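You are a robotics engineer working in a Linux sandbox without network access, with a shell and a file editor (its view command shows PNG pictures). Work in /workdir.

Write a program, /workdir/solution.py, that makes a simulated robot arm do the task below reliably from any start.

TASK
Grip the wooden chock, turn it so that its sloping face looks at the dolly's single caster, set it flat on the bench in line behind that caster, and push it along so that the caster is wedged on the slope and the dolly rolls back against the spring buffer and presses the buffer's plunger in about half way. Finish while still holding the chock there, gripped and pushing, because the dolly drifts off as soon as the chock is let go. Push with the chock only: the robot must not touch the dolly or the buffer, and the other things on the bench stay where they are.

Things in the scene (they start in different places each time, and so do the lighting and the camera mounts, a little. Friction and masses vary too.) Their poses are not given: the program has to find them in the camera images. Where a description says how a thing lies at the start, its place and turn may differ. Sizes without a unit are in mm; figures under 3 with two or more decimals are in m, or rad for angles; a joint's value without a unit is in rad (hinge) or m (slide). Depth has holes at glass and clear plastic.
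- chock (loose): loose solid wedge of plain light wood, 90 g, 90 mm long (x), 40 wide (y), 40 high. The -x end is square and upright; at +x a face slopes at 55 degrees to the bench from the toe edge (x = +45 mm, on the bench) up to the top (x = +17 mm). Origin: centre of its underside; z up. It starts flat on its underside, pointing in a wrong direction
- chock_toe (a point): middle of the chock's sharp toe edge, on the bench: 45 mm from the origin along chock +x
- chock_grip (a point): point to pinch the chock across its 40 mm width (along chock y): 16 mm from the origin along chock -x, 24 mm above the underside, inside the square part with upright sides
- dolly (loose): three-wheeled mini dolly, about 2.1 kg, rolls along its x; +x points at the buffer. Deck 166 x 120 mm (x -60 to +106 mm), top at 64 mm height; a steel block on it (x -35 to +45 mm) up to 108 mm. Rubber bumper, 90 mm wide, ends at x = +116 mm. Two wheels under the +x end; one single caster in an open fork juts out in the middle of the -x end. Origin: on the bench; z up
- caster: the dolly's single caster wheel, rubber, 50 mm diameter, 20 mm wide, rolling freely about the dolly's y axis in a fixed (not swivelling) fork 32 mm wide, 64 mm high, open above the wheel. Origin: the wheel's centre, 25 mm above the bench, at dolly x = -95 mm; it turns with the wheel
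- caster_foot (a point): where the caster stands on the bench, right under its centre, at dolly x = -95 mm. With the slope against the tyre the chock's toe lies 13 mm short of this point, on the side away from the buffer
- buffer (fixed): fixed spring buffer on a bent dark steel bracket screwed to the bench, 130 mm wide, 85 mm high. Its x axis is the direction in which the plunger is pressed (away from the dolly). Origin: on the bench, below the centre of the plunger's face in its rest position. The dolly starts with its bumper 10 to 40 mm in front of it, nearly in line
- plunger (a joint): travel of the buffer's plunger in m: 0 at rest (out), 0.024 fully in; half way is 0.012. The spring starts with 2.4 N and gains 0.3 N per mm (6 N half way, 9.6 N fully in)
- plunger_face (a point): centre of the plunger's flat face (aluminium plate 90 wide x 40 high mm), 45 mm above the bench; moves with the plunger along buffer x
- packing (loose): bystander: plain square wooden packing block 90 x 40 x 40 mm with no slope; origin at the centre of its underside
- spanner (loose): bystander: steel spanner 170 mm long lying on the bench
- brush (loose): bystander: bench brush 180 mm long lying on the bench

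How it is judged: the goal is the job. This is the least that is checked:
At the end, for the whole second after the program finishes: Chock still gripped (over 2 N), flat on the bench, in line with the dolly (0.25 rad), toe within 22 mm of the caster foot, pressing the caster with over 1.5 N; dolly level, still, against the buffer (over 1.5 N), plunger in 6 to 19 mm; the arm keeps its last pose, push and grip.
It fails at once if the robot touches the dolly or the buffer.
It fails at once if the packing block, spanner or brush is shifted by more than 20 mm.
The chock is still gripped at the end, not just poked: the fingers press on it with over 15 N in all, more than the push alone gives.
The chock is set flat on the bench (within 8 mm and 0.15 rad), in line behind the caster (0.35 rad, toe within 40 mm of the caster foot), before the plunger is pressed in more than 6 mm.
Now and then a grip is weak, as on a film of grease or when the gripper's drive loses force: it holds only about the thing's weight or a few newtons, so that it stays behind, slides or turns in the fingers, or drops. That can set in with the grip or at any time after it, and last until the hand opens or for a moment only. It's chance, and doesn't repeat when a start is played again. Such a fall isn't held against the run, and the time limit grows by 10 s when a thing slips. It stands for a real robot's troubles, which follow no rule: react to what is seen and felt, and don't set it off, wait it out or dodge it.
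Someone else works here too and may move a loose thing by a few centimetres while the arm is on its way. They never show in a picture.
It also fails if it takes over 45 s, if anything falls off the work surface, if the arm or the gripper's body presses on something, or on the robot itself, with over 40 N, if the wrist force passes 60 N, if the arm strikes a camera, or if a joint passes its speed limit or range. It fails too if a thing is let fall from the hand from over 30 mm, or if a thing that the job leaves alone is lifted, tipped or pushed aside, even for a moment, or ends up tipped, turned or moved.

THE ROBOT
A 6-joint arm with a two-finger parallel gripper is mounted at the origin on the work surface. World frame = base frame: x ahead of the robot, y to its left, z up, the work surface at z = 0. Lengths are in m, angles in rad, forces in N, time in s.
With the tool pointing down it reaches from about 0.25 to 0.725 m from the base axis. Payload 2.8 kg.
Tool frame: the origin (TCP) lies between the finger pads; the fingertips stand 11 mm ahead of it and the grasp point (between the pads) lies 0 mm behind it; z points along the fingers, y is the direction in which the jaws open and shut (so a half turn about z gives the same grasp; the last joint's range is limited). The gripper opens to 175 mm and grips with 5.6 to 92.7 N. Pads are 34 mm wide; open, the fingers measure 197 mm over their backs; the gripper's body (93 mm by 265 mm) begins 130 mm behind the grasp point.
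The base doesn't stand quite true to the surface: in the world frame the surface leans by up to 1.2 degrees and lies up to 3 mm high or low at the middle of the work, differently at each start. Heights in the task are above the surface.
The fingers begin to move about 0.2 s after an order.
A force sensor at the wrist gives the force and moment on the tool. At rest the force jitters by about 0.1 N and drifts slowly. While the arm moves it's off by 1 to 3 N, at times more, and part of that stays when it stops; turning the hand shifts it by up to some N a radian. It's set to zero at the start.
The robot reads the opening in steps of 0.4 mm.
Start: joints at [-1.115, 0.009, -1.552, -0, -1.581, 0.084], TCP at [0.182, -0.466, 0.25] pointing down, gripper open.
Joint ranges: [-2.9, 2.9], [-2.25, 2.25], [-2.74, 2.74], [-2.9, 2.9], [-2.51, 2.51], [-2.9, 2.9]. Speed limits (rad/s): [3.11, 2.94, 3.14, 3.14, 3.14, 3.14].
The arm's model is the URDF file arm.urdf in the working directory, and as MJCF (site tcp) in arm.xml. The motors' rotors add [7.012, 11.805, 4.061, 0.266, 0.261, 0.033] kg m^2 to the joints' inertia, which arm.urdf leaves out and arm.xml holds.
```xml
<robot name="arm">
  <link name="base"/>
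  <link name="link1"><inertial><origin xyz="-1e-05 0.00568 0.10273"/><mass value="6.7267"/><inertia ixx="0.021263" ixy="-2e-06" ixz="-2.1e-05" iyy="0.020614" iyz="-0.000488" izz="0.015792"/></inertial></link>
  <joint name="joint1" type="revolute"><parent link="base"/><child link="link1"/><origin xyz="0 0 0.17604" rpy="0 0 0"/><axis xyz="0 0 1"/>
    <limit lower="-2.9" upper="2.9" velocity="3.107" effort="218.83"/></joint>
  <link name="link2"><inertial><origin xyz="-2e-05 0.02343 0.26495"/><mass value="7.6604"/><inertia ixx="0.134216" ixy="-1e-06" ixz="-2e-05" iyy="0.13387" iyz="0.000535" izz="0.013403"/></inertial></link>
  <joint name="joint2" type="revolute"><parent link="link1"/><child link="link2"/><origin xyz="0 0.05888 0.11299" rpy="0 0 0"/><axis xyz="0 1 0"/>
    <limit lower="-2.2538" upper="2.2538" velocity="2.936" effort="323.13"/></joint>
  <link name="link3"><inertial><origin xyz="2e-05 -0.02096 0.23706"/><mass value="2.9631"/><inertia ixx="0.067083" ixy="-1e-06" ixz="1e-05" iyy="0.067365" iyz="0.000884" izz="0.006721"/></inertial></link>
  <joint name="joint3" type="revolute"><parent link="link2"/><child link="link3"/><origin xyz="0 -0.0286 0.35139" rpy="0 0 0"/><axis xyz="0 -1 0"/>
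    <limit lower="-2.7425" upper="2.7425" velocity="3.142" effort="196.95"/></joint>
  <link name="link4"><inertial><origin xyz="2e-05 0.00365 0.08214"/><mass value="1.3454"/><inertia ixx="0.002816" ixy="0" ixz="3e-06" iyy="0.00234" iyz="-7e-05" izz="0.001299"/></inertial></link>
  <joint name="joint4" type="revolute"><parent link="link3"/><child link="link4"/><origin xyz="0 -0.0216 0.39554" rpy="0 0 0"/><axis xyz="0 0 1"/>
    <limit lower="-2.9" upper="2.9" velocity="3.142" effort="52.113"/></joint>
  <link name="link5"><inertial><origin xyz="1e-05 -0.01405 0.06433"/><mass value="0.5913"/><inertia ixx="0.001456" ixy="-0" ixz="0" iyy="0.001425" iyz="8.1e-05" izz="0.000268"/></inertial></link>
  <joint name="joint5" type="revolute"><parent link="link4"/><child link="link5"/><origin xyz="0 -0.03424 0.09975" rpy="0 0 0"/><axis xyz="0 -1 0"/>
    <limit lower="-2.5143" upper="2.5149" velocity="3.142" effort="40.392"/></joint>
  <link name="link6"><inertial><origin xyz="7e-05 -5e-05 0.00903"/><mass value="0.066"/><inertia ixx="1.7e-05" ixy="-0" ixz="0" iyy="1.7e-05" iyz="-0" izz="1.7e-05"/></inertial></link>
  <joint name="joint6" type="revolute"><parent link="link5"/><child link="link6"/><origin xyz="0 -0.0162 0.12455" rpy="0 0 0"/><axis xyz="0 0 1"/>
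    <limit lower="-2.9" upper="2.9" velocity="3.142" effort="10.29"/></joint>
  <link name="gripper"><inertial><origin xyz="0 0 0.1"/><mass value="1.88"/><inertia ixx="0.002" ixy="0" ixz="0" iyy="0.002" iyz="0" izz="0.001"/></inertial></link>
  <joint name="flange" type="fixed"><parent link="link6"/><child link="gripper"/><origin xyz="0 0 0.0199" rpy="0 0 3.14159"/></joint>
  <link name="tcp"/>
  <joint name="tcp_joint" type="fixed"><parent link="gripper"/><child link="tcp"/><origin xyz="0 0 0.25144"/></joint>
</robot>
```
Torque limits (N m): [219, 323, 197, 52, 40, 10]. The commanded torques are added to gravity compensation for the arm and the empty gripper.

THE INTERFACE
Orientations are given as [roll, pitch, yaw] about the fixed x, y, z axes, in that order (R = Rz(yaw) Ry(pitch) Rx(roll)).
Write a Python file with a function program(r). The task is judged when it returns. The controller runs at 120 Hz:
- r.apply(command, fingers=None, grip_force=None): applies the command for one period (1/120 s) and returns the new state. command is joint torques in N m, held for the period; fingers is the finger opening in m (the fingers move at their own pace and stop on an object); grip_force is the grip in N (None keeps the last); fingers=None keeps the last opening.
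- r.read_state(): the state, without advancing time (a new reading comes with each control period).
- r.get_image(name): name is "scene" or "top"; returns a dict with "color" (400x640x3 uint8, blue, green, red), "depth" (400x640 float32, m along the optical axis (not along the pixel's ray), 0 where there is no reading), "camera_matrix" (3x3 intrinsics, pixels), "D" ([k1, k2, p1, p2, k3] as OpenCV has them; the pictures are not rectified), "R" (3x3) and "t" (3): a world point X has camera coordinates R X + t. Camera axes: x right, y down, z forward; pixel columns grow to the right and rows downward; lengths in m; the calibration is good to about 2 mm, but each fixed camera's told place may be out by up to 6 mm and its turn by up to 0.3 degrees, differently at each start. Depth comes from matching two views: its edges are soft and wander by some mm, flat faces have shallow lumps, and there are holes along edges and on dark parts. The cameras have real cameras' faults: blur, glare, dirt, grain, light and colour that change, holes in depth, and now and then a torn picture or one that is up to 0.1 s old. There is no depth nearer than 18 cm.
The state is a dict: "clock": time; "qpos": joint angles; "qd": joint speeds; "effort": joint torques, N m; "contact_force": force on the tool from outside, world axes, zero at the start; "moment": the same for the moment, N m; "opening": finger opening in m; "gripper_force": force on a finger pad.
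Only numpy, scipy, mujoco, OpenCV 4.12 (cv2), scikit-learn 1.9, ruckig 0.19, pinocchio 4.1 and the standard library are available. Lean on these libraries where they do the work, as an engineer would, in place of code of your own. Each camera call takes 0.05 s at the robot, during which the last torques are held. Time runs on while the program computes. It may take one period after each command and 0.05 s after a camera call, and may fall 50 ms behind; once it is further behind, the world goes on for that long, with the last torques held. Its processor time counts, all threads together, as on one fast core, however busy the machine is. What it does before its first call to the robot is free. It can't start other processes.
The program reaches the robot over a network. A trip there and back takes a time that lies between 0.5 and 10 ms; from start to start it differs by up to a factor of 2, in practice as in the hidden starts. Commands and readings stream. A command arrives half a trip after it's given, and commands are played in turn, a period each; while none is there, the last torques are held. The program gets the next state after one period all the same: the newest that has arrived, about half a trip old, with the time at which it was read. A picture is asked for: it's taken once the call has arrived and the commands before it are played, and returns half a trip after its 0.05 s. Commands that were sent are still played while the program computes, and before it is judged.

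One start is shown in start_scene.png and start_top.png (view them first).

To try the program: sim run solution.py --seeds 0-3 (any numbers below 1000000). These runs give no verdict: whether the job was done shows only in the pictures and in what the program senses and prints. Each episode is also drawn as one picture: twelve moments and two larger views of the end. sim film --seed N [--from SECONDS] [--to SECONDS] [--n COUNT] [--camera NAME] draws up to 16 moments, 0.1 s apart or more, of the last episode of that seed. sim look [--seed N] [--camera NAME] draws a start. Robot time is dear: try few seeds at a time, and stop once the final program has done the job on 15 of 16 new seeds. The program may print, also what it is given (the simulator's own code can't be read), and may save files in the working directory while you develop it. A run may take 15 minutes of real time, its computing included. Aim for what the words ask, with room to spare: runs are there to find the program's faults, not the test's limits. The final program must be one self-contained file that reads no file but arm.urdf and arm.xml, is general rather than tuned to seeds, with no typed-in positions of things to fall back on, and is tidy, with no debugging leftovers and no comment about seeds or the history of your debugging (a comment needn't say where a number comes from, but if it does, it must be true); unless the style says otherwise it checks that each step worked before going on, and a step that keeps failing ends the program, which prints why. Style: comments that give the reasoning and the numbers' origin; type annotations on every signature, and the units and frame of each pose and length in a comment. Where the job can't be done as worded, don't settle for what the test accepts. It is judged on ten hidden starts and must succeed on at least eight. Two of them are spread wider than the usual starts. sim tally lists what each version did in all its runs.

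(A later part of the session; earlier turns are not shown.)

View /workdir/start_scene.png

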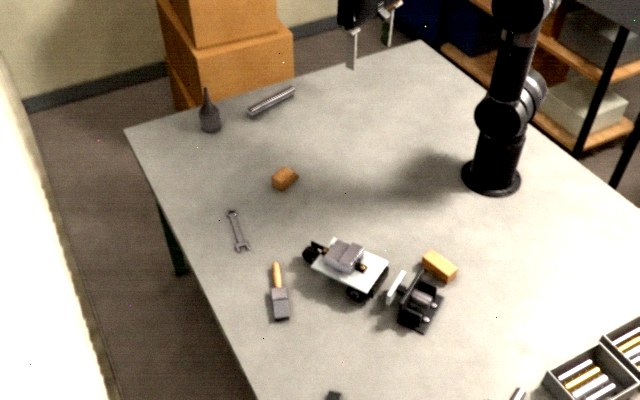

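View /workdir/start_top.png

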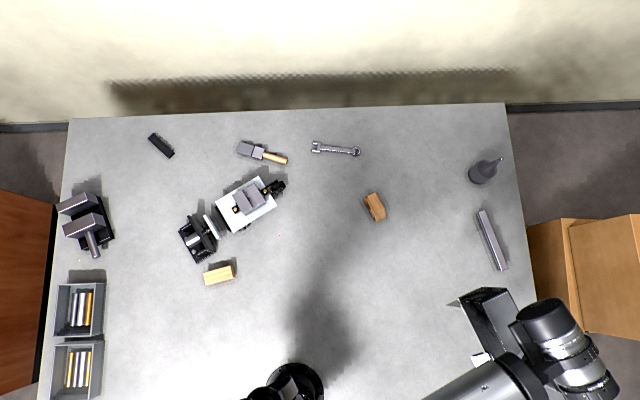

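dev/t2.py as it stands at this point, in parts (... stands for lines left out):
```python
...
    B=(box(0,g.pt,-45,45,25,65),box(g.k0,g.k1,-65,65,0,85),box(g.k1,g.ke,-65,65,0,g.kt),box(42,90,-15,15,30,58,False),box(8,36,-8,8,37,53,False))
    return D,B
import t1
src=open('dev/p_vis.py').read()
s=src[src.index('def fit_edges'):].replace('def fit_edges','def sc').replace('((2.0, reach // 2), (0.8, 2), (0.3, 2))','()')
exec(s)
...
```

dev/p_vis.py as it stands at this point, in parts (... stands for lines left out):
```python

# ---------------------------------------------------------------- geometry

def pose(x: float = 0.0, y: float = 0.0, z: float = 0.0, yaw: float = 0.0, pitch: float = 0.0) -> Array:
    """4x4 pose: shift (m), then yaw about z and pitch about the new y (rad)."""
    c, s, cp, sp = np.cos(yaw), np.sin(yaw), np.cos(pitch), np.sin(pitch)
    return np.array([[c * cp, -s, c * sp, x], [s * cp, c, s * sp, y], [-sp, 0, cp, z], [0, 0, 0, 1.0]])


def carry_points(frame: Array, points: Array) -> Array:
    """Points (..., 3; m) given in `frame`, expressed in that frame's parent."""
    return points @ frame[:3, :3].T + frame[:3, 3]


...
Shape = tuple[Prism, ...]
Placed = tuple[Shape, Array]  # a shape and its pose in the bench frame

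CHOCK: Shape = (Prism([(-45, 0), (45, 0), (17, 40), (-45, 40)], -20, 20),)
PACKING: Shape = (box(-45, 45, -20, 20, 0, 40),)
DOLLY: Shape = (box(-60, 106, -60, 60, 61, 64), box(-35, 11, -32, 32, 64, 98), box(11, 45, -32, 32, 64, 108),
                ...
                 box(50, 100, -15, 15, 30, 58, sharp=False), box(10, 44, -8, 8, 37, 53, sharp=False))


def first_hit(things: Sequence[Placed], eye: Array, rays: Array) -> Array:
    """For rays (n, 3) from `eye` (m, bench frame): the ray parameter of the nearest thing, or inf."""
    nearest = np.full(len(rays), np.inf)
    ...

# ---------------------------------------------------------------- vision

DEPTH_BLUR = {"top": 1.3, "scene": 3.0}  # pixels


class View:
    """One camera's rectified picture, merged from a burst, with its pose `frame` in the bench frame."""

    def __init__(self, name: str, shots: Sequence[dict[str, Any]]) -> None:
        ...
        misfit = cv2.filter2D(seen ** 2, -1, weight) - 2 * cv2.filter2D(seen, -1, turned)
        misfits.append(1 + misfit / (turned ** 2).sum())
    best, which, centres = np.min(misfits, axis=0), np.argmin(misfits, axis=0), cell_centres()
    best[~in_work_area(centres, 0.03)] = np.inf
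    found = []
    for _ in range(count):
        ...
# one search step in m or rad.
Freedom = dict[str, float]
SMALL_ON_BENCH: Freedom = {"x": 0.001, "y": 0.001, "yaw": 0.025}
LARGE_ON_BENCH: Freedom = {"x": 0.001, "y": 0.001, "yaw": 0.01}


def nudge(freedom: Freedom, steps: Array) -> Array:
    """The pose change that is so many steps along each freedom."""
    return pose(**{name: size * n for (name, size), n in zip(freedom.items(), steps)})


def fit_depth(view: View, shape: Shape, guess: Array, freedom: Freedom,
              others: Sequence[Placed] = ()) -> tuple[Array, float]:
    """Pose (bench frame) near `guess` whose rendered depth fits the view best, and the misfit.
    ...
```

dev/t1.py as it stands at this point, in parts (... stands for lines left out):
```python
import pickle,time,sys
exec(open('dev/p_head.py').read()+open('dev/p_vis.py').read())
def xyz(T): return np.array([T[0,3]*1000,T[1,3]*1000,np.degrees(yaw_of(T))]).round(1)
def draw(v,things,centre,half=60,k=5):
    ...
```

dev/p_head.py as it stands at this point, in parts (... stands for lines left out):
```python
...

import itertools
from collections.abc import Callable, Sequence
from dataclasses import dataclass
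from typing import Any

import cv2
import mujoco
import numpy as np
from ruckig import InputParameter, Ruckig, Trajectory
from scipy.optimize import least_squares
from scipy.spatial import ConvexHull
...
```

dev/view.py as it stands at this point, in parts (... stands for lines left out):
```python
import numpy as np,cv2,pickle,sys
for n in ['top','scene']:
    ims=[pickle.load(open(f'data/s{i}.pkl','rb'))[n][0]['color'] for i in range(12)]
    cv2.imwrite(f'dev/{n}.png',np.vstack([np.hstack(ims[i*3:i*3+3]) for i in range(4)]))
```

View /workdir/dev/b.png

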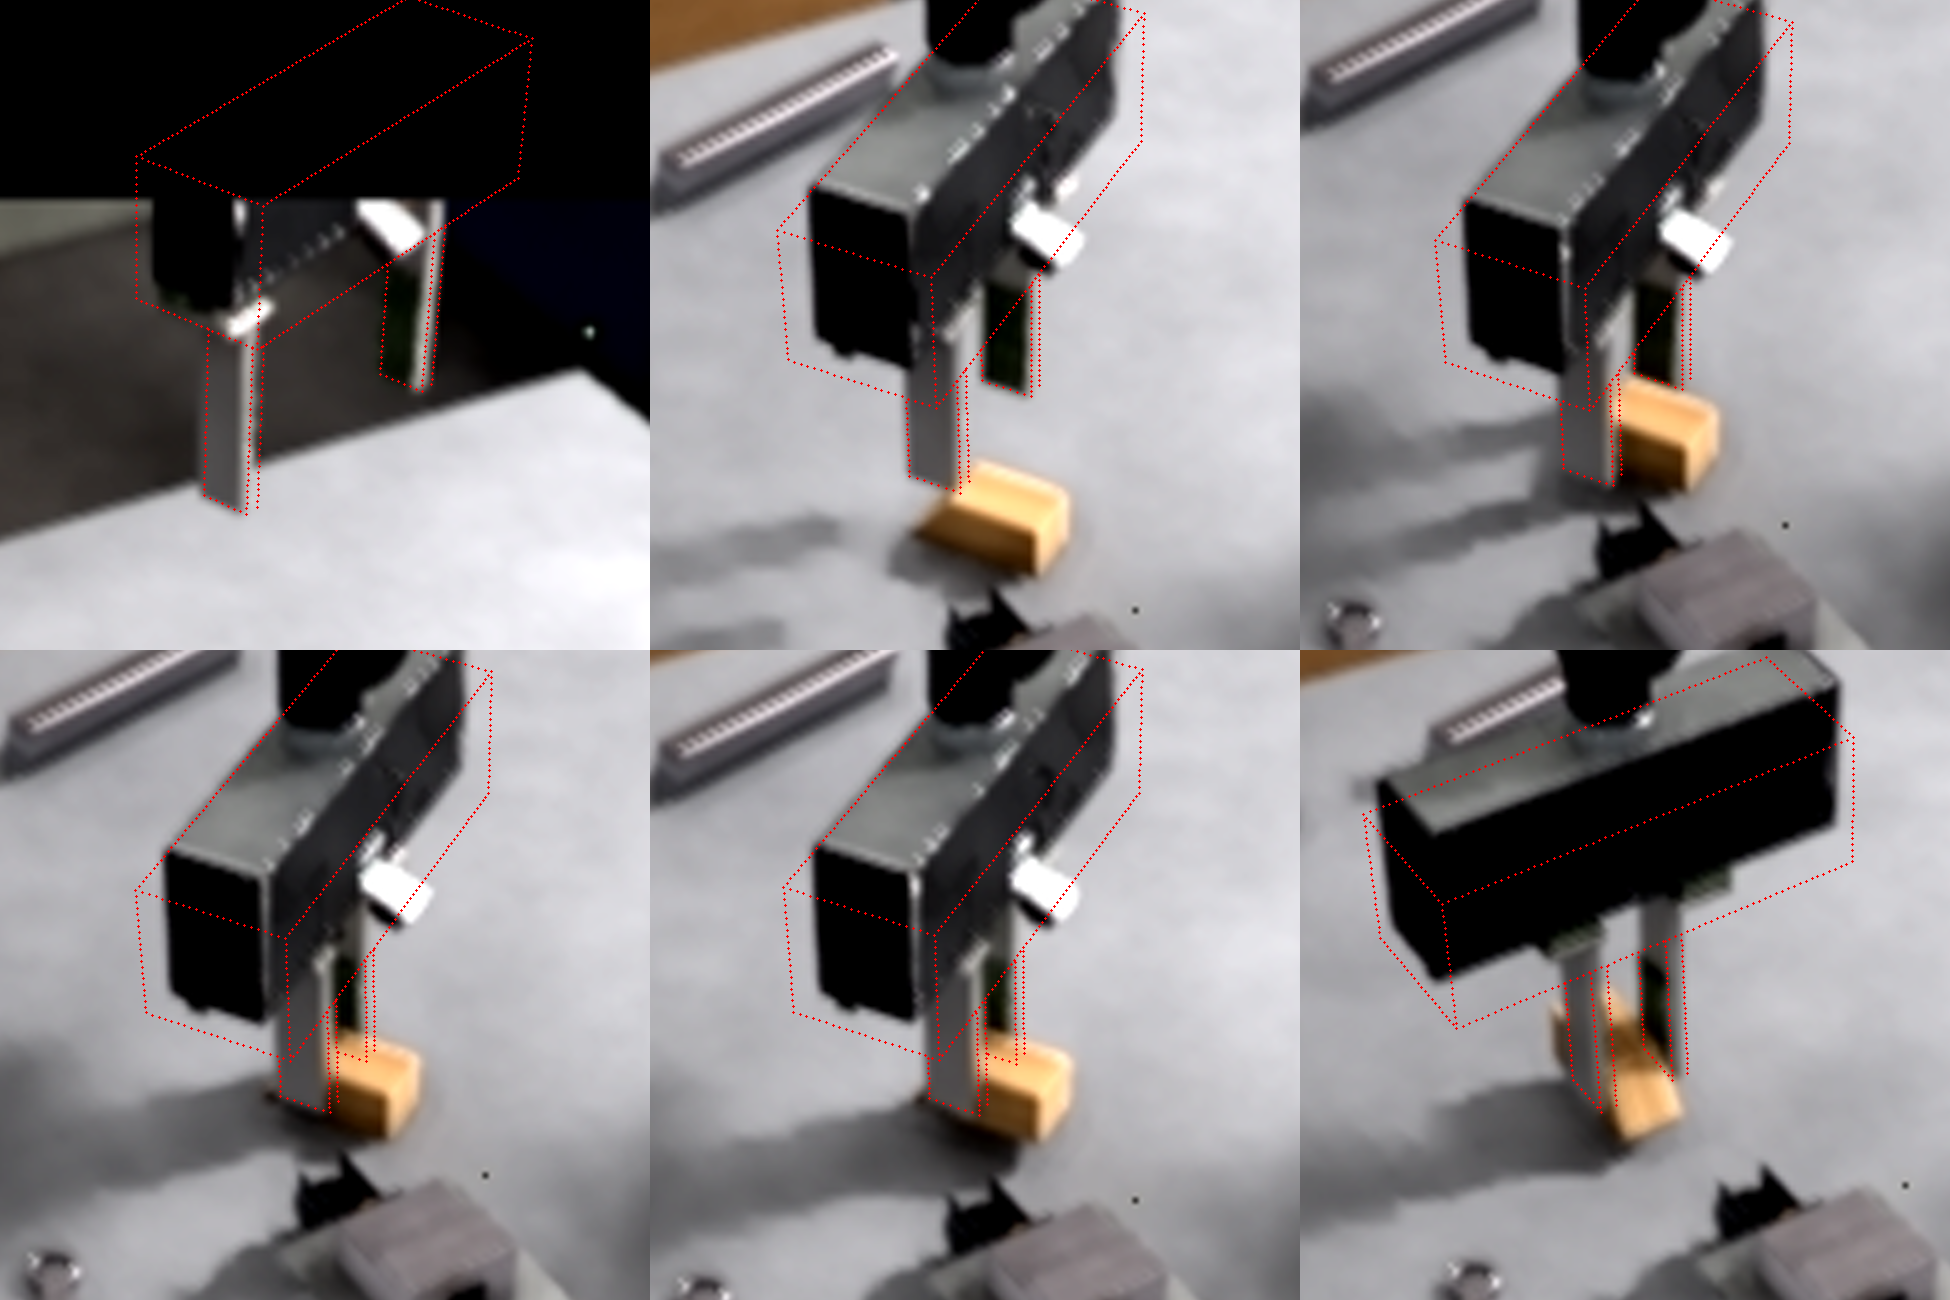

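```bash
cd /workdir; python - <<'E'
v=open('dev/p_vis.py').read()
geo=v[:v.index('def fit_depth')]
head='''"""Wedge a dolly's caster with a wooden chock and push the dolly half way into its spring buffer.

Outline: find dolly, buffer and chock by fitting their shapes to both cameras' pictures; grip the
chock; carry it low to a place behind the caster; feel it down onto the bench; push in short
steps, reading the plunger in the pictures after each. Every step is checked. After a setback the
chock is put down and the job starts again from a fresh look.

Units are m, rad, N and s, except that shapes are written down in mm. Poses are 4x4 matrices.
Unless said otherwise they are in the bench frame: the world frame, tilted and raised a little so
that the bench, as the cameras measure it, is z = 0.
"""
'''+open('dev/p_head.py').read().replace('InputParameter, Ruckig, Trajectory','InputParameter, Ruckig, Synchronization, Trajectory').replace('from dataclasses import dataclass\n','')
head+='''

class Setback(Exception):
    """A step did not work; starting again from a fresh look may cure it."""
'''
geo=geo.replace('''CHOCK: Shape''','''# Sizes are the task's. Those it leaves out (the steel block's width and step, the fork's length,
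# the plate's thickness, the bracket's depth and so on) are estimates from the camera pictures.
CHOCK: Shape''',1)
geo=geo.replace('''def first_hit''','''GRIP = np.array([-0.016, 0.0, 0.024])  # m, chock frame: where it is pinched
TOE_X = 0.045  # m, chock frame
CHOCK_WIDTH = 0.040  # m
FOOT_X = -0.095  # m, dolly frame: where the caster stands
WEDGED = 0.013  # m from toe to caster foot with the slope against the tyre
BUMPER = np.array([[0.116, -0.045, 0.0], [0.116, 0.045, 0.0]])  # m, dolly frame: its two ends
HALF_WAY = 0.012  # m of plunger travel


def fingers(opening: float, pad: float = 0.0) -> Shape:
    """Both fingers (hand frame) at an opening (m), grown outward by `pad` (m)."""
    inner, outer, half = 500 * opening, 500 * opening + 11 + 1000 * pad, 17 + 1000 * pad
    return tuple(box(-half, half, side * inner, side * outer, -11 - 1000 * pad, 150) for side in (-1, 1))


def first_hit''',1)
geo=geo.replace('DEPTH_BLUR = {"top": 1.3, "scene": 3.0}  # pixels','''DEPTH_BLUR = {"top": 1.3, "scene": 3.0}  # pixels; how soft the edges of each camera's depth look
DEPTH_WEIGHT = {"top": 1.0, "scene": 0.25}  # the scene camera's depth is much the lumpier''')
geo=geo.replace("merged from a burst,","merged from three shots,").replace('in_work_area(centres, 0.03)','in_work_area(centres, 0.06)')
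geo=geo.replace('''"yaw": 0.01}
''','''"yaw": 0.01}
SHIFT_ONLY: Freedom = {"x": 0.001, "y": 0.001}
''')
geo=geo.replace(''', pitch: float = 0.0) -> Array:
    """4x4 pose: shift (m), then yaw about z and pitch about the new y (rad)."""
    c, s, cp, sp = np.cos(yaw), np.sin(yaw), np.cos(pitch), np.sin(pitch)
    return np.array([[c * cp, -s, c * sp, x], [s * cp, c, s * sp, y], [-sp, 0, cp, z], [0, 0, 0, 1.0]])''',''') -> Array:
    """Pose in its parent frame: a shift (m), then a turn (rad) about z."""
    c, s = np.cos(yaw), np.sin(yaw)
    return np.array([[c, -s, 0, x], [s, c, 0, y], [0, 0, 1, z], [0, 0, 0, 1.0]])''')
rest='''class DepthPatch:
    """The depth pixels round a shape's expected pose in one view, to compare renderings with."""

    def __init__(self, view: View, shape: Shape, guess: Array, others: Sequence[Placed]) -> None:
        outline, size = view.pixels(corners_of(shape, guess)), np.array(view.depth.shape[::-1])
        low = np.clip(outline.min(axis=0) - 12, 0, size - 1).astype(int)
        high = np.clip(outline.max(axis=0) + 12, low + 1, size).astype(int)
        window = np.s_[low[1]:high[1], low[0]:high[0]]
        self.view, self.depth, self.rays = view, view.depth[window], view.rays(window).reshape(-1, 3)
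        self.good = (self.depth > 0) & ~view.blocked[window]
        self.backdrop = np.minimum(-view.eye[2] / self.rays[:, 2], first_hit(others, view.eye, self.rays))
        own = first_hit([(shape, guess)], view.eye, self.rays)
        self.usable = np.sum((own < self.backdrop) & self.good.ravel()) > 0.25 * np.isfinite(own).sum()

    def errors(self, things: Sequence[Placed]) -> Array:
        """Weighted depth error (m) per good pixel, with the things drawn in front of the backdrop."""
        drawn = np.minimum(self.backdrop, first_hit(things, self.view.eye, self.rays)).reshape(self.depth.shape)
        drawn = cv2.GaussianBlur(drawn, (0, 0), DEPTH_BLUR[self.view.name])
        return DEPTH_WEIGHT[self.view.name] * (drawn - self.depth)[self.good]


def fit_depth(views: Sequence[View], shape: Shape, guess: Array, freedom: Freedom,
              others: Sequence[Placed] = ()) -> tuple[Array, float]:
    """Pose (bench frame) near `guess` whose rendered depth fits best, and the misfit.

    The misfit is the squared error left, as a share of that with the thing left out: 0 is perfect,
    near 1 or more means it is not there, and inf that no camera sees the place.
    """
    patches = [patch for view in views if (patch := DepthPatch(view, shape, guess, others)).usable]
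    if not patches:
        return guess, np.inf

    def residual(steps: Array) -> Array:
        return np.concatenate([patch.errors([(shape, guess @ nudge(freedom, steps))]) for patch in patches])

    def jacobian(steps: Array) -> Array:
        # The rendering changes by whole pixels, so the differences span about one (3 steps).
        return np.array([residual(steps + d) - residual(steps - d) for d in 1.5 * np.eye(len(steps))]).T / 3

    fit = least_squares(residual, np.zeros(len(freedom)), jacobian, loss="soft_l1", f_scale=0.008,
                        x_scale=10.0, max_nfev=6, ftol=0.003)
    absent = np.concatenate([patch.errors([]) for patch in patches])
    near = np.abs(fit.fun - absent) > 0.001
    misfit = (np.sum(fit.fun[near] ** 2) + 1e-9) / (np.sum(absent[near] ** 2) + 1e-9)
    return guess @ nudge(freedom, fit.x), float(misfit)


class EdgeSet:
    """The edges of a shape that one view can see at the expected pose.

    Each edge is cut into pieces of about 15 mm with 4 samples. The colour slope across a piece is
    averaged with its sign, which keeps straight edges and cancels grain.
    """

    def __init__(self, view: View, shape: Shape, guess: Array, others: Sequence[Placed]) -> None:
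        pieces = np.vstack([np.linspace(start, end, 8 * n + 1)[1::2].reshape(n, 4, 3)
                            for part in shape for start, end in part.edges
                            if (n := round(np.linalg.norm(end - start) / 0.015))])
        placed = carry_points(guess, pieces)
        at = view.pixels(placed)
        col, row = np.clip(at.round().astype(int), 0, np.array(view.depth.shape[::-1]) - 1).transpose(2, 0, 1)
        front = first_hit([(shape, guess), *others], view.eye, (placed - view.eye).reshape(-1, 3)) > 0.998
        visible = (front.reshape(-1, 4) & ~view.blocked[row, col]).all(axis=1)
        along = (at[:, 3] - at[:, 0])[visible]
        self.view, self.points = view, pieces[visible].reshape(-1, 3)  # m, thing's frame
        self.lengths = np.linalg.norm(along, axis=1) + 1e-6  # pixels
        self.across = (along[:, ::-1] * [1, -1] / self.lengths[:, None]).astype(np.float32)

    def support(self, frames: Array) -> Array:
        """For each pose (n, 4, 4; bench frame): the edges' length in pixels, weighted by their contrast."""
        points = self.points @ frames[:, :3, :3].transpose(0, 2, 1) + frames[:, None, :3, 3]
        spots = self.view.pixels(points).astype(np.float32)
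        slope = sum(cv2.remap(image, spots, None, cv2.INTER_LINEAR).reshape(len(frames), -1, 4, 3).sum(axis=2)
                    * self.across[:, [axis]] for axis, image in enumerate(self.view.slopes))
        contrast = np.linalg.norm(slope, axis=2) / 4
        # Saturating, so that one glaring edge or shadow can't outvote the rest of the outline.
        return (contrast / (contrast + 0.7)) @ self.lengths


def fit_edges(views: Sequence[View], shape: Shape, guess: Array, freedom: Freedom, reach: int,
              others: Sequence[Placed] = ()) -> tuple[Array, float]:
    """Pose (bench frame) about `reach` steps or less from `guess` whose edges lie on colour edges.

    Also returns their strength, 0 to 1. Colour edges are sharp where depth edges wander, but there
    are many false ones, so this only refines a good guess.
    """
    sets = [edges for view in views if len((edges := EdgeSet(view, shape, guess, others)).lengths) >= 4]
    if not sets:
        return guess, 0.0
    best, strength = np.zeros(len(freedom)), 0.0
    for spacing, span in ((2.0, reach // 2), (0.8, 2), (0.3, 1)):
        steps = best + spacing * np.array(list(itertools.product(range(-span, span + 1), repeat=len(freedom))))
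        frames = guess @ np.array([nudge(freedom, s) for s in steps])
        scores = sum(edges.support(frames) for edges in sets) / sum(edges.lengths.sum() for edges in sets)
        winner = np.argmax(scores - 0.03 * ((steps / reach) ** 2).sum(axis=1))  # near the guess wins ties
        best, strength = steps[winner], float(scores[winner])
    return guess @ nudge(freedom, best), strength


def find_plate(view: View, buffer: Array, expected: float) -> tuple[float, float]:
    """Plunger travel (m) within 7 mm of the expected one, and the contrast (grey levels) it was seen with.

    The top of the aluminium plate, 65 mm up and 10 mm thick, is a bright stripe between darker things.
    """
    travels = expected + np.linspace(-0.007, 0.007, 57)
    # m along buffer x from the plate's face: three samples each before, on and behind the stripe.
    offsets = np.array([[-0.006, -0.004, -0.002], [0.002, 0.005, 0.008], [0.012, 0.014, 0.016]])
    x, y = np.meshgrid((travels[:, None] + offsets.ravel()).ravel(), np.linspace(-0.036, 0.036, 19))
    spots = view.pixels(carry_points(buffer, np.dstack([x, y, np.full_like(x, 0.065)]))).astype(np.float32)
    clear = ~cv2.remap(view.blocked.view(np.uint8), spots, None, cv2.INTER_NEAREST).any(axis=1)
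    if clear.sum() < 8:
        return expected, 0.0
    grey = cv2.remap(view.colour, spots, None, cv2.INTER_LINEAR)[clear].mean(axis=(0, 2))
    before, on, behind = grey.reshape(-1, 3, 3).mean(axis=2).T
    contrast = np.sqrt(np.maximum(on - before, 0) * np.maximum(on - behind, 0))
    best = int(contrast.argmax())
    return float(travels[best]), float(contrast[best]) if 0 < best < len(travels) - 1 else 0.0


# ---------------------------------------------------------------- arm

PERIOD = 1 / 120  # s
POINT_DOWN = np.diag([1.0, -1.0, -1.0, 1.0])  # the tool frame in the hand frame
GRIPPER_BODY = box(-70, 70, -140, 140, 130, 260)  # hand frame, with room for its fittings
Check = Callable[[], bool]


class Arm:
    """Position control of the hand on top of the torque interface.

    The hand frame is the tool frame turned over, so that z is up. A hand place is (x, y, z, yaw):
    the TCP in m in the bench frame and the hand's heading in rad, not wrapped. The tool always
    points straight at the bench.
    """

    BANDWIDTH = np.array([20.0, 20.0, 20.0, 24.0, 24.0, 28.0])  # rad/s; safe with some 20 ms of delay
    FRICTION = np.array([6.0, 9.0, 4.8, 1.2, 1.3, 0.25])  # N m; about 80 % of what steady motion took
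    PRESS = 3.0  # N with which a held chock is kept on the bench
    GIVE = 0.0003  # m/s per N of error in that force

    def __init__(self, robot: Any, model: mujoco.MjModel) -> None:
        self.robot, self.model, self.data = robot, model, mujoco.MjData(model)
        self.state = robot.read_state()
        self.joints = np.array(self.state["qpos"])  # rad, the reference being followed
        self.speeds = np.zeros(6)  # rad/s, of that reference
        self.trim = np.zeros(6)  # N m, integral term
        self.force = np.zeros(3)  # N on the tool, bench frame, smoothed
        self.opening: float | None = None  # m, ordered
        self.free_force: Array | None = None  # N, force read in the air; while set, z keeps PRESS on the bench
        self.bench = np.eye(4)  # the bench frame in the world frame
        self.place = np.append(self.hand[:3, 3], yaw_of(self.hand))

    def level(self, bench: Array) -> None:
        """Take `bench` (pose in the world frame) as the bench frame and turn the tool square to it."""
        self.bench = bench
        self.place = np.append(self.hand[:3, 3], yaw_of(self.hand))
        start, end = self.joints, self.solve(self.place, self.solve(self.place, self.joints))
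        for share in 0.5 - 0.5 * np.cos(np.linspace(0, np.pi, 24)):
            self.follow(start + share * (end - start))

    def hand_at(self, joints: Array) -> Array:
        """Hand pose (bench frame) for the joint angles (rad)."""
        self.data.qpos[:] = joints
        mujoco.mj_kinematics(self.model, self.data)
        tcp, tool = self.data.site("tcp"), np.eye(4)
        tool[:3, :3], tool[:3, 3] = tcp.xmat.reshape(3, 3), tcp.xpos
        return between(self.bench, tool) @ POINT_DOWN

    @property
    def hand(self) -> Array:
        """Measured hand pose (bench frame)."""
        return self.hand_at(self.state["qpos"])

    def bulk(self) -> list[Array]:
        """Point sets (n, 3; m, bench frame) whose hulls cover the arm's links and the gripper's body."""
        body = carry_points(self.hand, GRIPPER_BODY.corners)
        origins = carry_points(np.linalg.inv(self.bench), self.data.xpos[1:])
        ball = 0.08 * np.array([d / np.linalg.norm(d) for d in itertools.product((-1, 0, 1), repeat=3) if any(d)])
        return [body] + [np.vstack([a + ball, b + ball]) for a, b in itertools.pairwise(origins)]

    def solve(self, place: Array, joints: Array) -> Array:
        """Joint angles (rad) for a hand place, by Newton steps from nearby angles."""
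        goal, jacobian = pose(*place), np.zeros((6, 6))
        for _ in range(2):
            hand = self.hand_at(joints)
            error = np.array([goal[:3, 3] - hand[:3, 3],
                              Rotation.from_matrix(goal[:3, :3] @ hand[:3, :3].T).as_rotvec()])
            mujoco.mj_comPos(self.model, self.data)
            mujoco.mj_jacSite(self.model, self.data, jacobian[:3], jacobian[3:], self.model.site("tcp").id)
            joints = joints + np.linalg.solve(jacobian, (error @ self.bench[:3, :3].T).ravel())
        return joints

    def follow(self, joints: Array) -> None:
        """Follow the joint reference (rad) for one period: computed torque with PID feedback."""
        speeds = (joints - self.joints) / PERIOD
        # Clipped, since the reference stops dead when a check fires.
        accel = np.clip((speeds - self.speeds) / PERIOD, -8, 8)
        # The reading is about a period old, so it is compared with the reference of that time.
        error = self.joints - self.speeds * PERIOD - self.state["qpos"]
        damping = 1.5 * self.BANDWIDTH * (self.speeds - self.state["qd"])
        self.joints, self.speeds = joints, speeds
        self.data.qpos[:], self.data.qvel[:] = joints, speeds
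        mujoco.mj_forward(self.model, self.data)
        spring, inertial = np.zeros(6), np.zeros(6)
        mujoco.mj_mulM(self.model, self.data, spring, self.BANDWIDTH ** 2 * error)
        mujoco.mj_mulM(self.model, self.data, inertial, accel + damping)
        self.trim += 4.0 * PERIOD * spring
        torque = inertial + spring + self.trim + self.data.qfrc_bias + self.FRICTION * np.tanh(speeds / 0.008)
        self.state = self.robot.apply(torque, fingers=self.opening, grip_force=GRIP_FORCE)
        self.force += 0.3 * (self.state["contact_force"] @ self.bench[:3, :3] - self.force)

    def step(self, place: Array) -> None:
        """Follow a hand place for one period; on the bench, its height gives way to the force."""
        place = np.array(place)
        if self.free_force is not None:
            excess = np.clip(self.force[2] - self.free_force[2] - self.PRESS, -10, 10)
            place[2] = self.place[2] + self.GIVE * excess * PERIOD
        self.place = place
        self.follow(self.solve(place, self.joints))

    def wait(self, seconds: float, until: Check | None = None) -> bool:
        """Hold the place for a time, or until the check fires. Returns whether it fired."""
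        for _ in range(round(seconds / PERIOD)):
            self.step(self.place)
            if until and until():
                return True
        return False

    def move(self, goal: Array, speed: float, until: Check | None = None) -> bool:
        """Go straight to a hand place at up to `speed` (m/s), or until the check fires. Returns whether it fired."""
        if np.hypot(*goal[:2]) > 0.8:  # m; the elbow is straight at about 0.82
            raise Setback("the place to go to is out of reach")
        plan, path = InputParameter(4), Trajectory(4)
        plan.current_position, plan.target_position = list(self.place), list(goal)
        plan.max_velocity = [speed] * 3 + [1.6]  # rad/s last: half the wrist's limit, as the base turns too
        plan.max_acceleration, plan.max_jerk = [1.0] * 3 + [5.0], [8.0] * 3 + [40.0]
        plan.synchronization = Synchronization.Phase
        Ruckig(4).calculate(plan, path)
        for t in np.arange(PERIOD, path.duration + PERIOD, PERIOD):
            self.step(path.at_time(min(t, path.duration))[0])
            if until and until():
                return True
        return False

    def move_to_height(self, z: float, speed: float, until: Check | None = None) -> bool:
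        """As move(), straight up or down to a TCP height (m, bench frame)."""
        return self.move(np.array([*self.place[:2], z, self.place[3]]), speed, until)

    def feel_down(self, z: float, speed: float, force: float) -> bool:
        """Go down to a TCP height (m), stopping if the upward force grows by `force` (N). Returns whether it did."""
        free = self.force[2]
        return self.move_to_height(z, speed, lambda: self.force[2] - free > force)


# ---------------------------------------------------------------- what is where

class Scene:
    """The poses (bench frame) of the things, kept up to date from the cameras."""

    def __init__(self, arm: Arm) -> None:
        self.arm = arm
        self.cameras: dict[str, Array] = {}  # corrected camera poses, bench frame
        self.plate_zero: dict[str, float] = {}  # m; what each camera reads for the plunger at rest
        self.dolly, self.buffer, self.chock = np.eye(4), np.eye(4), np.eye(4)
        self.obstacles = np.zeros(MAP_SIZE)  # m; height map of everything but the chock

    def look(self) -> list[View]:
        """Fresh views from both cameras, with the robot blanked out. The arm must be at rest."""
        self.arm.wait(0.12)  # s; a picture may be 0.1 s old
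        shots = [{name: self.arm.robot.get_image(name) for name in DEPTH_BLUR} for _ in range(3)]
        views = [View(name, [shot[name] for shot in shots]) for name in DEPTH_BLUR]
        for view in views:
            view.frame = self.cameras.get(view.name, view.frame)
            for points in self.arm.bulk():
                view.block(points)
        return views

    def hand(self) -> Placed:
        """The fingers where they are now, grown by 3 mm for camera error."""
        return fingers(self.arm.state["opening"], 0.003), self.arm.hand

    def calibrate(self, views: Sequence[View]) -> None:
        """Fix the bench frame, make the cameras agree with it and with each other, and find the buffer."""
        planes = [fit_bench(view.cloud(3)) for view in views]
        plane = np.mean(planes, axis=0)
        # The bench is within 3 mm of z = 0 at mid reach and a camera may be 6 mm out, so only a
        # part of the height seen there is believed.
        seen = plane @ [0.5, 0.0, 1.0]
        plane[2] += np.clip(0.4 * seen, -0.003, 0.003) - seen
        bench = plane_frame(plane)
        for view, own_plane in zip(views, planes):
            # Turn each camera about its own centre, and raise it, until it sees the bench at z = 0.
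            centre = between(bench, view.frame)[:2, 3]
            view.frame = between(plane_frame(own_plane), view.frame)
            view.frame[:2, 3] = centre
        rough = self.find_dolly(views[:1], height_map(views))
        places = [fit_edges([view], DOLLY, fit_depth([view], DOLLY, rough, SHIFT_ONLY)[0], SHIFT_ONLY, 8)[0][:2, 3]
                  for view in views]
        # The cameras' errors are independent, so their mean is the best guess; the nearer one counts more.
        agreed = 0.6 * places[0] + 0.4 * places[1]
        for view, place in zip(views, places):
            view.frame[:2, 3] += agreed - place
        rough[:2, 3] = agreed
        dolly = [(DOLLY, rough)]
        guess = rough @ pose(BUMPER[0, 0] + 0.025)  # the middle of the 10 to 40 mm gap
        guess, misfit = fit_depth(views, BUFFER, guess, LARGE_ON_BENCH, dolly)
        if misfit > 0.4:
            raise Setback("no buffer seen in front of the dolly")
        self.buffer = fit_edges(views, BUFFER, guess, LARGE_ON_BENCH, 6, dolly)[0]
        for view in views:
            travel, contrast = find_plate(view, self.buffer, 0.0)
            self.plate_zero[view.name] = travel if contrast > MIN_CONTRAST else 0.0
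        self.cameras = {view.name: view.frame for view in views}
        self.dolly = rough
        self.arm.level(bench)

    @staticmethod
    def find_dolly(views: Sequence[View], heights: Array) -> Array:
        """The dolly's pose (bench frame), searched for over the whole height map."""
        for guess in scan(heights, DOLLY, np.arange(24) * np.pi / 12, 2):
            guess, misfit = fit_depth(views, DOLLY, guess, LARGE_ON_BENCH)
            if misfit < 0.1:
                return fit_edges(views, DOLLY, guess, LARGE_ON_BENCH, 6)[0]
        raise Setback("no dolly seen")

    def survey(self) -> None:
        """Find everything afresh. The arm must be out of the cameras' way."""
        views = self.look()
        first = not self.cameras
        if first:
            self.calibrate(views)
        heights = height_map(views)
        if not first:
            self.dolly = self.find_dolly(views, heights)
        known = [(DOLLY, self.dolly), (BUFFER, self.buffer)]
        heights[footprint(known, 0.008)] = 0
        self.chock = self.find_chock(views, heights, known)
        # Only the top camera is sharp enough for this map. Heights under 12 mm are noise, or
        # things that pass under the fingertips; the margin takes in the chock's blurred rim.
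        self.obstacles = np.nan_to_num(height_map(views[:1]))
        self.obstacles[(self.obstacles < 0.012) | footprint([(CHOCK, self.chock)], 0.016)] = 0
        self.obstacles = cv2.medianBlur(self.obstacles, 3)
        # The black caster and bracket leave holes in depth, so the models fill in.
        self.obstacles[footprint(known, 0.0) & (self.obstacles < 0.064)] = 0.064

    @staticmethod
    def find_chock(views: Sequence[View], heights: Array, known: Sequence[Placed]) -> Array:
        """The chock's pose (bench frame). Each block is tried as a chock either way round, and as the packing."""
        chocks = []
        for block in scan(heights, PACKING, np.arange(12) * np.pi / 12, 4):
            fits = []
            # The slope takes wood off the toe end, so the chock's origin is 7 mm ahead of its bulk.
            for shape, guess in ((CHOCK, block @ pose(0.007)), (CHOCK, block @ pose(-0.007, yaw=np.pi)),
                                 (PACKING, block)):
                guess, misfit = fit_depth(views, shape, guess, SMALL_ON_BENCH, known)
                if misfit < 0.15:
                    guess, strength = fit_edges(views, shape, guess, SMALL_ON_BENCH, 6, known)
                    # Halving the misfit counts about as much as 0.1 more edge strength.
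                    fits.append((np.log(misfit) - 7 * strength, misfit, shape, guess))
            fits.sort(key=lambda fit: fit[0])
            if fits and fits[0][2] is CHOCK and fits[0][1] < 0.1:
                chocks.append(fits[0])
        if not chocks:
            raise Setback("no chock seen lying on its underside")
        return min(chocks, key=lambda fit: fit[0])[3]

    def track_dolly(self, views: Sequence[View], guess: Array) -> None:
        """Update the dolly's pose from a guess (bench frame) that is good to a few centimetres."""
        others = [(BUFFER, self.buffer), self.hand()]
        guess, misfit = fit_depth(views, DOLLY, guess, SHIFT_ONLY, others)
        if misfit > 0.15:
            raise Setback("the dolly is not where it was")
        self.dolly = fit_edges(views, DOLLY, guess, LARGE_ON_BENCH, 8, others)[0]

    def chock_moved(self, views: Sequence[View]) -> bool:
        """Whether the views show the chock away from its known pose.

        Under the hand mostly just the scene camera sees it, whose depth is good to a centimetre
        only. So depth proposes a new place, and the colour edges judge between old and new.
        """
        others = [(DOLLY, self.dolly), self.hand()]
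        proposed, misfit = fit_depth(views, CHOCK, self.chock, SHIFT_ONLY, others)
        fits = [fit_edges(views, CHOCK, guess, SMALL_ON_BENCH, 10, others) for guess in (self.chock, proposed)]
        change = between(self.chock, max(fits, key=lambda fit: fit[1])[0])
        return 0.5 < misfit < np.inf or np.hypot(*change[:2, 3]) > 0.008 or abs(yaw_of(change)) > 0.17

    def plunger(self, views: Sequence[View]) -> float:
        """Plunger travel (m); negative for the gap that the bumper has still to cross."""
        by_dolly = carry_points(between(self.buffer, self.dolly), BUMPER)[:, 0].max()
        if by_dolly < 0.005:
            return float(by_dolly)
        # Once the plate has moved it is read directly, which leaves out the errors of both poses.
        readings = [(travel - zero, contrast) for view in views for zero in [self.plate_zero[view.name]]
                    for travel, contrast in [find_plate(view, self.buffer, by_dolly + zero)]
                    if contrast > MIN_CONTRAST]
        if not readings:
            return float(by_dolly)
        travels, weights = zip(*readings)
        return float(np.average(travels, weights=weights))


# ---------------------------------------------------------------- the job

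GRIP_FORCE = 60.0  # N; holds many times the 6 N push
MIN_CONTRAST = 12.0  # grey levels by which the plunger plate must stand out
TRAVEL_HEIGHT = 0.14  # m of TCP height; the fingertips clear the dolly's 108 mm
LIFT = 0.020  # m under the carried chock; it clears flat tools, and a drop is too short to tumble it
STAGE_GAP = 0.075  # m from toe to caster foot while both are measured: clear of the fork in the scene view
SET_GAP = 0.038  # m from toe to caster foot when setting down; the tyre overhangs its foot by 25 mm
STRIDE = 0.015  # m pushed between looks
MAX_SLIP = 0.010  # m; with a stride lost on top, the fingers still stay 20 mm short of the fork
ATTEMPTS = 5


class Job:
    """The steps of the task. Each raises Setback if its check fails."""

    def __init__(self, arm: Arm) -> None:
        self.arm, self.scene = arm, Scene(arm)
        self.home = arm.place.copy()  # hand place, out of both cameras' way
        self.held = np.eye(4)  # the chock's pose in the hand frame
        self.turn = 0.0  # rad by which the hand is to turn the chock

    def attempt(self) -> float:
        """Do the job once, from the home place. Returns the plunger travel (m)."""
        self.scene.survey()
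        self.approach()
        self.grip()
        self.carry()
        self.set_down()
        return self.push()

    def grip_lost(self) -> bool:
        """Whether the pads have lost their force, or no longer lie flat on the chock's sides."""
        state = self.arm.state
        return state["gripper_force"] < 0.5 * GRIP_FORCE or abs(state["opening"] - CHOCK_WIDTH) > 0.003

    def move_holding(self, goal: Array, speed: float, limit: float) -> None:
        """Move with the chock to a hand place; give up if the grip goes or the force changes by `limit` (N)."""
        before = self.arm.force.copy()
        if self.arm.move(goal, speed, lambda: self.grip_lost() or np.linalg.norm(self.arm.force - before) > limit):
            raise Setback("the grip gave way" if self.grip_lost() else "the hand met something in its way")

    def behind_caster(self, gap: float, z: float, near_yaw: float) -> Array:
        """Hand place, at height z (m), that has the chock in line with its toe `gap` (m) from the caster foot."""
        hand = self.scene.dolly @ pose(FOOT_X - gap - TOE_X) @ np.linalg.inv(self.held)
        return np.array([*hand[:2, 3], z, near_yaw + wrap(yaw_of(hand) - near_yaw)])

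    def carry_height(self, start: Array, goal: Array) -> float:
        """TCP height (m) at which chock and fingers clear all they sweep over between two hand places."""
        swept = [thing for place in np.linspace(start, goal, 16)
                 for thing in ((CHOCK, pose(*place) @ self.held), (fingers(CHOCK_WIDTH), pose(*place)))]
        return float(self.scene.obstacles[footprint(swept, 0.012)].max() + LIFT + GRIP[2])

    def plan_grasp(self) -> Array:
        """Hand place at the grip; also sets `held` and `turn`.

        Of the ways round the hand can take the chock and turn it, this picks the lowest and
        shortest that keeps the last joint in range at both ends.
        """
        chock = self.scene.chock
        point = carry_points(chock, GRIP)
        short_turn = wrap(yaw_of(self.scene.dolly) - yaw_of(chock))
        plans = []
        for halves, turn in itertools.product(range(-2, 3), (short_turn, short_turn - np.copysign(2 * np.pi, short_turn))):
            start = np.append(point, yaw_of(chock) + halves * np.pi)
            self.held = between(pose(*start), chock)
            goal = self.behind_caster(STAGE_GAP, start[2], start[3] + turn)
            # The last joint stands near bearing minus heading; 2.6 rad leaves room in its 2.9.
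            if all(abs(np.arctan2(place[1], place[0]) - place[3]) < 2.6 for place in (start, goal)):
                cost = abs(turn) + 0.3 * abs(start[3] - self.arm.place[3]) + 60 * self.carry_height(start, goal)
                plans.append((cost, start, self.held, turn))
        if not plans:
            raise Setback("the wrist can't turn the chock into line")
        _, start, self.held, self.turn = min(plans, key=lambda plan: plan[0])
        return start

    def approach(self) -> None:
        """Bring the open fingers down round the chock, making sure on the way that it is still there."""
        arm, scene = self.arm, self.scene
        grasp = self.plan_grasp()
        # As wide as leaves 8 mm between the fingers and the neighbours.
        room = [opening for opening in (0.085, 0.072, 0.060)
                if not scene.obstacles[footprint([(fingers(opening), pose(*grasp))], 0.008)].any()]
        if not room:
            raise Setback("no room for the fingers beside the chock")
        arm.opening = room[0]
        arm.move(np.array([*grasp[:2], TRAVEL_HEIGHT, grasp[3]]), 0.4)
        arm.move_to_height(0.09, 0.25)
        views = scene.look()
        if scene.chock_moved(views):
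            raise Setback("the chock has been moved")
        self.check_dolly_stayed(views)
        arm.move_to_height(0.06, 0.2)  # the fingertips are 9 mm above the chock's top
        arm.wait(0.1)
        if arm.feel_down(grasp[2], 0.035, 6.0):
            raise Setback("a finger came down on something")

    def check_dolly_stayed(self, views: Sequence[View]) -> None:
        """Make sure that the obstacle map, and so the planned carry, still holds."""
        before = self.scene.dolly
        self.scene.track_dolly(views, before)
        if np.hypot(*between(before, self.scene.dolly)[:2, 3]) > 0.010:
            raise Setback("the dolly has been moved")

    def grip(self) -> None:
        """Close on the chock and check its width and the pad force."""
        self.arm.opening = 0.0
        self.arm.wait(1.0, lambda: not self.grip_lost())
        self.arm.wait(0.15)
        if self.grip_lost():
            state = self.arm.state
            raise Setback(f"no firm grip: {state['gripper_force']:.0f} N at {1000 * state['opening']:.0f} mm")

    def toe(self) -> Array:
        """Where the held chock's toe is from the caster foot (m, dolly axes)."""
        return between(self.scene.dolly @ pose(FOOT_X), self.arm.hand @ self.held @ pose(TOE_X))[:3, 3]

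    def carry(self) -> None:
        """Lift and turn the chock into line behind the caster, and measure both there."""
        arm, scene = self.arm, self.scene
        along, beside, _ = self.toe()
        if abs(self.turn) < 0.6 and -SET_GAP < along < 0 and abs(beside) < CHOCK_WIDTH:
            # Left under the tyre by an earlier attempt: lifting it there would lift the dolly.
            back = scene.dolly[:3, 0] * (SET_GAP + along)
            self.move_holding(arm.place + np.append(-back, 0) + [0, 0, 0.001, 0], 0.05, 15.0)
        goal = self.behind_caster(STAGE_GAP, 0.0, arm.place[3] + self.turn)
        goal[2] = self.carry_height(arm.place, goal)
        self.move_holding(np.array([*arm.place[:2], goal[2], arm.place[3]]), 0.15, 15.0)
        self.move_holding(goal, 0.18, 15.0)
        goal[2] = GRIP[2] + LIFT
        self.move_holding(goal, 0.06, 10.0)

        views = scene.look()
        scene.track_dolly(views, scene.dolly)
        # Chock and caster are measured in the same pictures, so the cameras' errors drop out.
        expected = arm.hand @ self.held
        seen, strength = fit_edges(views, CHOCK, expected, SHIFT_ONLY, 16, [(DOLLY, scene.dolly), scene.hand()])
        if strength > 0.3:
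            if np.abs(between(expected, seen)[:2, 3]).max() > 0.014:
                raise Setback("the chock has shifted in the fingers")
            self.held = between(arm.hand, seen)

    def set_down(self) -> None:
        """Feel the chock down onto the bench just behind the caster."""
        arm = self.arm
        self.move_holding(self.behind_caster(SET_GAP, arm.place[2], arm.place[3]), 0.1, 10.0)
        arm.wait(0.15)
        free = arm.force.copy()
        # It must land at the height it was picked up at, give or take the error in the bench's
        # lean. Early means it has slid or tipped in the fingers, and no force that it is sliding.
        touched = arm.feel_down(GRIP[2] - 0.005, 0.012, 5.0)
        if not touched or abs(arm.hand[2, 3] - GRIP[2]) > 0.0035 or self.grip_lost():
            raise Setback("the chock did not land flat and firm")
        arm.free_force = free
        arm.wait(0.2)

    def push(self) -> float:
        """Slide the chock along until the plunger stays half way in. Returns its travel (m)."""
        arm, scene = self.arm, self.scene
        ahead, floor = np.append(scene.dolly[:3, 0], 0.0), arm.hand[2, 3]
        gap = -carry_points(between(scene.buffer, scene.dolly), BUMPER)[:, 0].max()
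        # Up to the tyre, and on by no more than is sure to leave the plunger out.
        stride = -self.toe()[0] - WEDGED + np.clip(gap - 0.004, 0.0, 0.008)
        settled = False
        for _ in range(14):
            if settled:
                arm.wait(0.4)
            else:
                self.move_holding(arm.place + stride * ahead, 0.022, 22.0)
            views = scene.look()
            scene.track_dolly(views, scene.dolly @ pose(max(self.toe()[0] + WEDGED, 0.0)))
            along, beside, _ = self.toe()
            # The toe can't get past the tyre: if it seems to, the chock has slid back in the fingers.
            if self.grip_lost() or along + WEDGED > MAX_SLIP or abs(arm.hand[2, 3] - floor) > 0.003:
                raise Setback("the chock slipped in the fingers while pushing")
            if abs(beside) > 0.012:
                raise Setback("the caster has run off the middle of the slope")
            travel = scene.plunger(views)
            there = abs(travel - HALF_WAY) < 0.002
            if there and settled:
                if (arm.free_force - arm.force) @ ahead[:3] < 1.5:
                    raise Setback("the plunger looks pressed, but no push is felt")
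                return travel
            settled, stride = there, min(HALF_WAY - travel, STRIDE)
        raise Setback("the plunger would not stay half way in")

    def start_over(self) -> None:
        """Put the chock down if it is held, and return to the home place."""
        arm = self.arm
        arm.wait(0.15)
        if arm.free_force is not None:
            # Ease the spring off first, or it would shoot the dolly into the loose chock.
            arm.free_force = None
            arm.move(arm.place - 0.025 * np.append(self.scene.dolly[:3, 0], 0.0) + [0, 0, 0.001, 0], 0.03)
        elif arm.opening == 0.0 and arm.state["opening"] > CHOCK_WIDTH / 2 and arm.force[2] < 4.0:
            arm.feel_down(min(GRIP[2], arm.place[2]), 0.02, 5.0)
        if arm.opening == 0.0:
            arm.opening = max(0.060, arm.state["opening"] + 0.010)
            arm.wait(1.0, lambda: arm.state["opening"] > arm.opening - 0.003)
        arm.move_to_height(max(TRAVEL_HEIGHT, arm.place[2]), 0.25)
        # A half turn of the hand hides as little, so take the nearest that the wrist allows.
        halves = np.clip(round((arm.place[3] - self.home[3]) / np.pi), 0, 0)
        arm.move(self.home + [0, 0, 0, halves * np.pi], 0.4)


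def program(r: Any) -> None:
    """Do the job, starting over after each setback; say why if it keeps failing."""
    model = mujoco.MjModel.from_xml_path("arm.xml")
    model.opt.gravity[:] = 0  # the robot adds gravity compensation itself
    job = Job(Arm(r, model))
    for attempt in range(1, ATTEMPTS + 1):
        try:
            travel = job.attempt()
        except Setback as why:
            print(f"Attempt {attempt}, at {job.arm.state['clock']:.1f} s: {why}.")
            job.start_over()
        else:
            print(f"Done at {job.arm.state['clock']:.1f} s: holding the plunger {1000 * travel:.1f} mm in.")
            return
    print(f"Giving up: {ATTEMPTS} attempts failed, for the reasons above.")
'''
rest=rest.replace('''        # A half turn of the hand hides as little, so take the nearest that the wrist allows.
        halves = np.clip(round((arm.place[3] - self.home[3]) / np.pi), 0, 0)
        arm.move(self.home + [0, 0, 0, halves * np.pi], 0.4)''','''        arm.move(self.home, 0.4)''')
open('solution.py','w').write(head+geo+rest)
E
cat > dev/rec_tail.py <<'E'


# ======== development recorder
import pickle as _pk
_L=dict(log=[],looks=[],calls=[]); _shots=[]
def _xyz(T): return f'({T[0,3]*1000:.1f},{T[1,3]*1000:.1f},{np.degrees(yaw_of(T)):.1f})'
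_names={id(CHOCK):'chock',id(DOLLY):'dolly',id(BUFFER):'buffer',id(PACKING):'pack'}
_fe,_fd,_look,_follow,_pl,_prog,_toe=fit_edges,fit_depth,Scene.look,Arm.follow,Scene.plunger,program,Job.toe
def fit_edges(views,shape,guess,fr,reach,others=()):
    o=_fe(views,shape,guess,fr,reach,others); _L['calls'].append((len(_L['looks'])-1,'edge',_names[id(shape)],guess.copy(),o[0].copy(),o[1]))
    if _names[id(shape)]=='chock' and reach>6: print(f'   chock edges reach {reach}',_xyz(between(guess,o[0])),round(o[1],2))
    return o
def fit_depth(views,shape,guess,fr,others=()):
    o=_fd(views,shape,guess,fr,others); _L['calls'].append((len(_L['looks'])-1,'depth',_names[id(shape)],guess.copy(),o[0].copy(),o[1]))
    if _names[id(shape)]=='chock' and len(fr)==2: print('   chock depth',_xyz(between(guess,o[0])),round(o[1],2))
    return o
def look(self):
    V=_look(self); _L['looks'].append(dict(t=self.arm.state['clock'],shots=_shots[-6:],state=self.arm.state,hand=self.arm.hand,bulk=self.arm.bulk())); _L['scene']=self; return V
Scene.look=look
def follow(self,j):
    _follow(self,j); _L['log'].append(dict(self.state,ref=j,place=self.place,trim=self.trim.copy()))
Arm.follow=follow
_J=[]
def toe(self): _J[:]=[self]; return _toe(self)
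Job.toe=toe
def pl(self,V):
    o=_pl(self,V); b=carry_points(between(self.buffer,self.dolly),BUMPER)[:,0].max(); a=self.arm
    print(f'   t={a.state["clock"]:.1f} plunger {o*1000:.1f} dolly {b*1000:.1f}',[(round((x[0]-self.plate_zero[v.name])*1000,1),round(x[1])) for v in V for x in [find_plate(v,self.buffer,max(b,0))]],'toe',(_toe(_J[0])*1000).round(1),'F',((a.force-a.free_force)@self.dolly[:3,:3]).round(1),'z',round(a.hand[2,3]*1000,1),'dyaw',round(np.degrees(yaw_of(between(self.buffer,self.dolly))),1))
    return o
Scene.plunger=pl
class _R:
    def __init__(s,r): s.r=r; s.apply=r.apply; s.read_state=r.read_state
    def get_image(s,n): i=s.r.get_image(n); _shots.append((n,i)); return i
def program(r):
    try: _prog(_R(r))
    finally:
        key=int(abs(_shots[0][1]['t'][0])*1e6); sc=_L.pop('scene'); print('KEY',key, 'zero',{k:round(v*1000,1) for k,v in sc.plate_zero.items()})
        looks=_L.pop('looks'); _L.update(n=len(looks),cameras=sc.cameras,buffer=sc.buffer,bench=sc.arm.bench)
        _pk.dump(_L,open(f'data/r{key}.pkl','wb'))
        for i,l in enumerate(looks): _pk.dump(l,open(f'data/r{key}_{i}.pkl','wb'))
E
cat > dev/run.sh <<'E'
cd /workdir; cat solution.py dev/rec_tail.py > dev/rec.py; sim run dev/rec.py --seeds $1 > dev/last.log; cat dev/last.log | grep -v drawn
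python - <<'P'
import re,os,glob
for m in re.finditer(r'seed (\d+): .*?KEY (\d+)',open('dev/last.log').read(),re.S):
    for f in glob.glob(f'data/r{m[2]}.pkl')+glob.glob(f'data/r{m[2]}_*.pkl'): os.rename(f,f.replace('r'+m[2],'e'+m[1]))
P
E
cat > dev/off.py <<'E'
import sys,pickle,time; sys.path.insert(0,'.')
import solution as S, numpy as np, mujoco
from solution import *
def xyz(T): return np.array([T[0,3]*1000,T[1,3]*1000,np.degrees(yaw_of(T))]).round(1)
class R:
    def __init__(s,D): s.D=D;s.k=0
    def read_state(s): return dict(clock=0,qpos=np.array([-1.115,.009,-1.552,0,-1.581,.084]),qd=np.zeros(6),contact_force=np.zeros(3),opening=.175,gripper_force=0)
    def apply(s,*a,**k): return s.read_state()
    def get_image(s,n): s.k+=1; return s.D[n][(s.k-1)//2%4]
m=mujoco.MjModel.from_xml_path('arm.xml')
for i in range(12):
    j=Job(Arm(R(pickle.load(open(f'data/s{i}.pkl','rb'))),m)); t=time.process_time(); j.scene.survey(); t1=time.process_time(); g=j.plan_grasp(); s=j.scene
    print(i,round(t1-t,2),round(time.process_time()-t1,2),xyz(s.dolly),xyz(between(s.dolly,s.buffer)),xyz(s.chock),np.round(list(s.plate_zero.values()),4),round(j.turn,2),round(j.carry_height(g,j.behind_caster(STAGE_GAP,0,g[3]+j.turn)),3),[bool(s.obstacles[footprint([(fingers(o),pose(*g))],.008)].any()) for o in(.085,.072,.06)])
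E
OMP_NUM_THREADS=1 python dev/off.py
```

```text
0 1.0 0.01 [594.   96.5  66.7] [129.6  -3.9  -1.2] [ 468.8 -235.  -151.5] [ 0.001  -0.0025] -2.48 0.044 [False, False, False]
1 0.96 0.01 [682.7 -31.5  95.2] [145.2  -2.2   2. ] [ 567.  -281.3   69.6] [ 0.    -0.001] 0.45 0.044 [False, False, False]
2 0.94 0.01 [534.6 112.9  99.4] [137.5   1.9   0.9] [ 401.3 -397.    62.1] [ 0.     -0.0015] 0.65 0.044 [False, False, False]
3 0.94 0.0 [563.3 -33.5  94.6] [151.2   1.5   1.1] [ 519.4 -260.7  -54.5] [0.     0.0005] 2.6 0.044 [False, False, False]
4 0.92 0.01 [539.8  -3.8  92.8] [138.2   1.9   1.6] [ 594.1 -231.2  -55.3] [-0.0005 -0.0013] 2.59 0.044 [False, False, False]
5 0.99 0.01 [601.2  13.1  59.5] [153.1   5.1   1.2] [ 506.9 -382.3    2.7] [-0.0005  0.0005] 0.99 0.044 [False, False, False]
6 1.0 0.01 [565.2  40.  108.4] [125.1  -1.3  -0.8] [ 518.9 -369.4  168.9] [-0.0003 -0.0007] -1.06 0.044 [False, False, False]
7 1.03 0.01 [420.9  -8.3  85. ] [146.2  -6.8  -1.5] [ 577.5 -312.2  -78.2] [-0.0003 -0.002 ] 2.85 0.044 [False, False, False]
8 1.14 0.01 [475.1  57.7  96.4] [127.8   2.    0.8] [ 404.6 -400.6  -62.3] [ 0.001  -0.0028] 2.77 0.044 [False, False, False]
9 1.14 0.01 [587.5  89.5  93.4] [134.4  -8.5  -0. ] [ 360.8 -342.9   30.8] [-0.0005 -0.001 ] 1.09 0.044 [False, False, False]
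10 0.97 0.01 [634.7  70.9  76.3] [139.4  -1.   -0.8] [ 459.4 -172.6   52.7] [0.0003 0.0003] 0.41 0.044 [False, False, False]
11 0.98 0.01 [477.2  10.3  91. ] [149.7  -0.    1.4] [ 589.3 -350.9 -134.8] [0. 0.] -2.34 0.044 [False, False, False]
```

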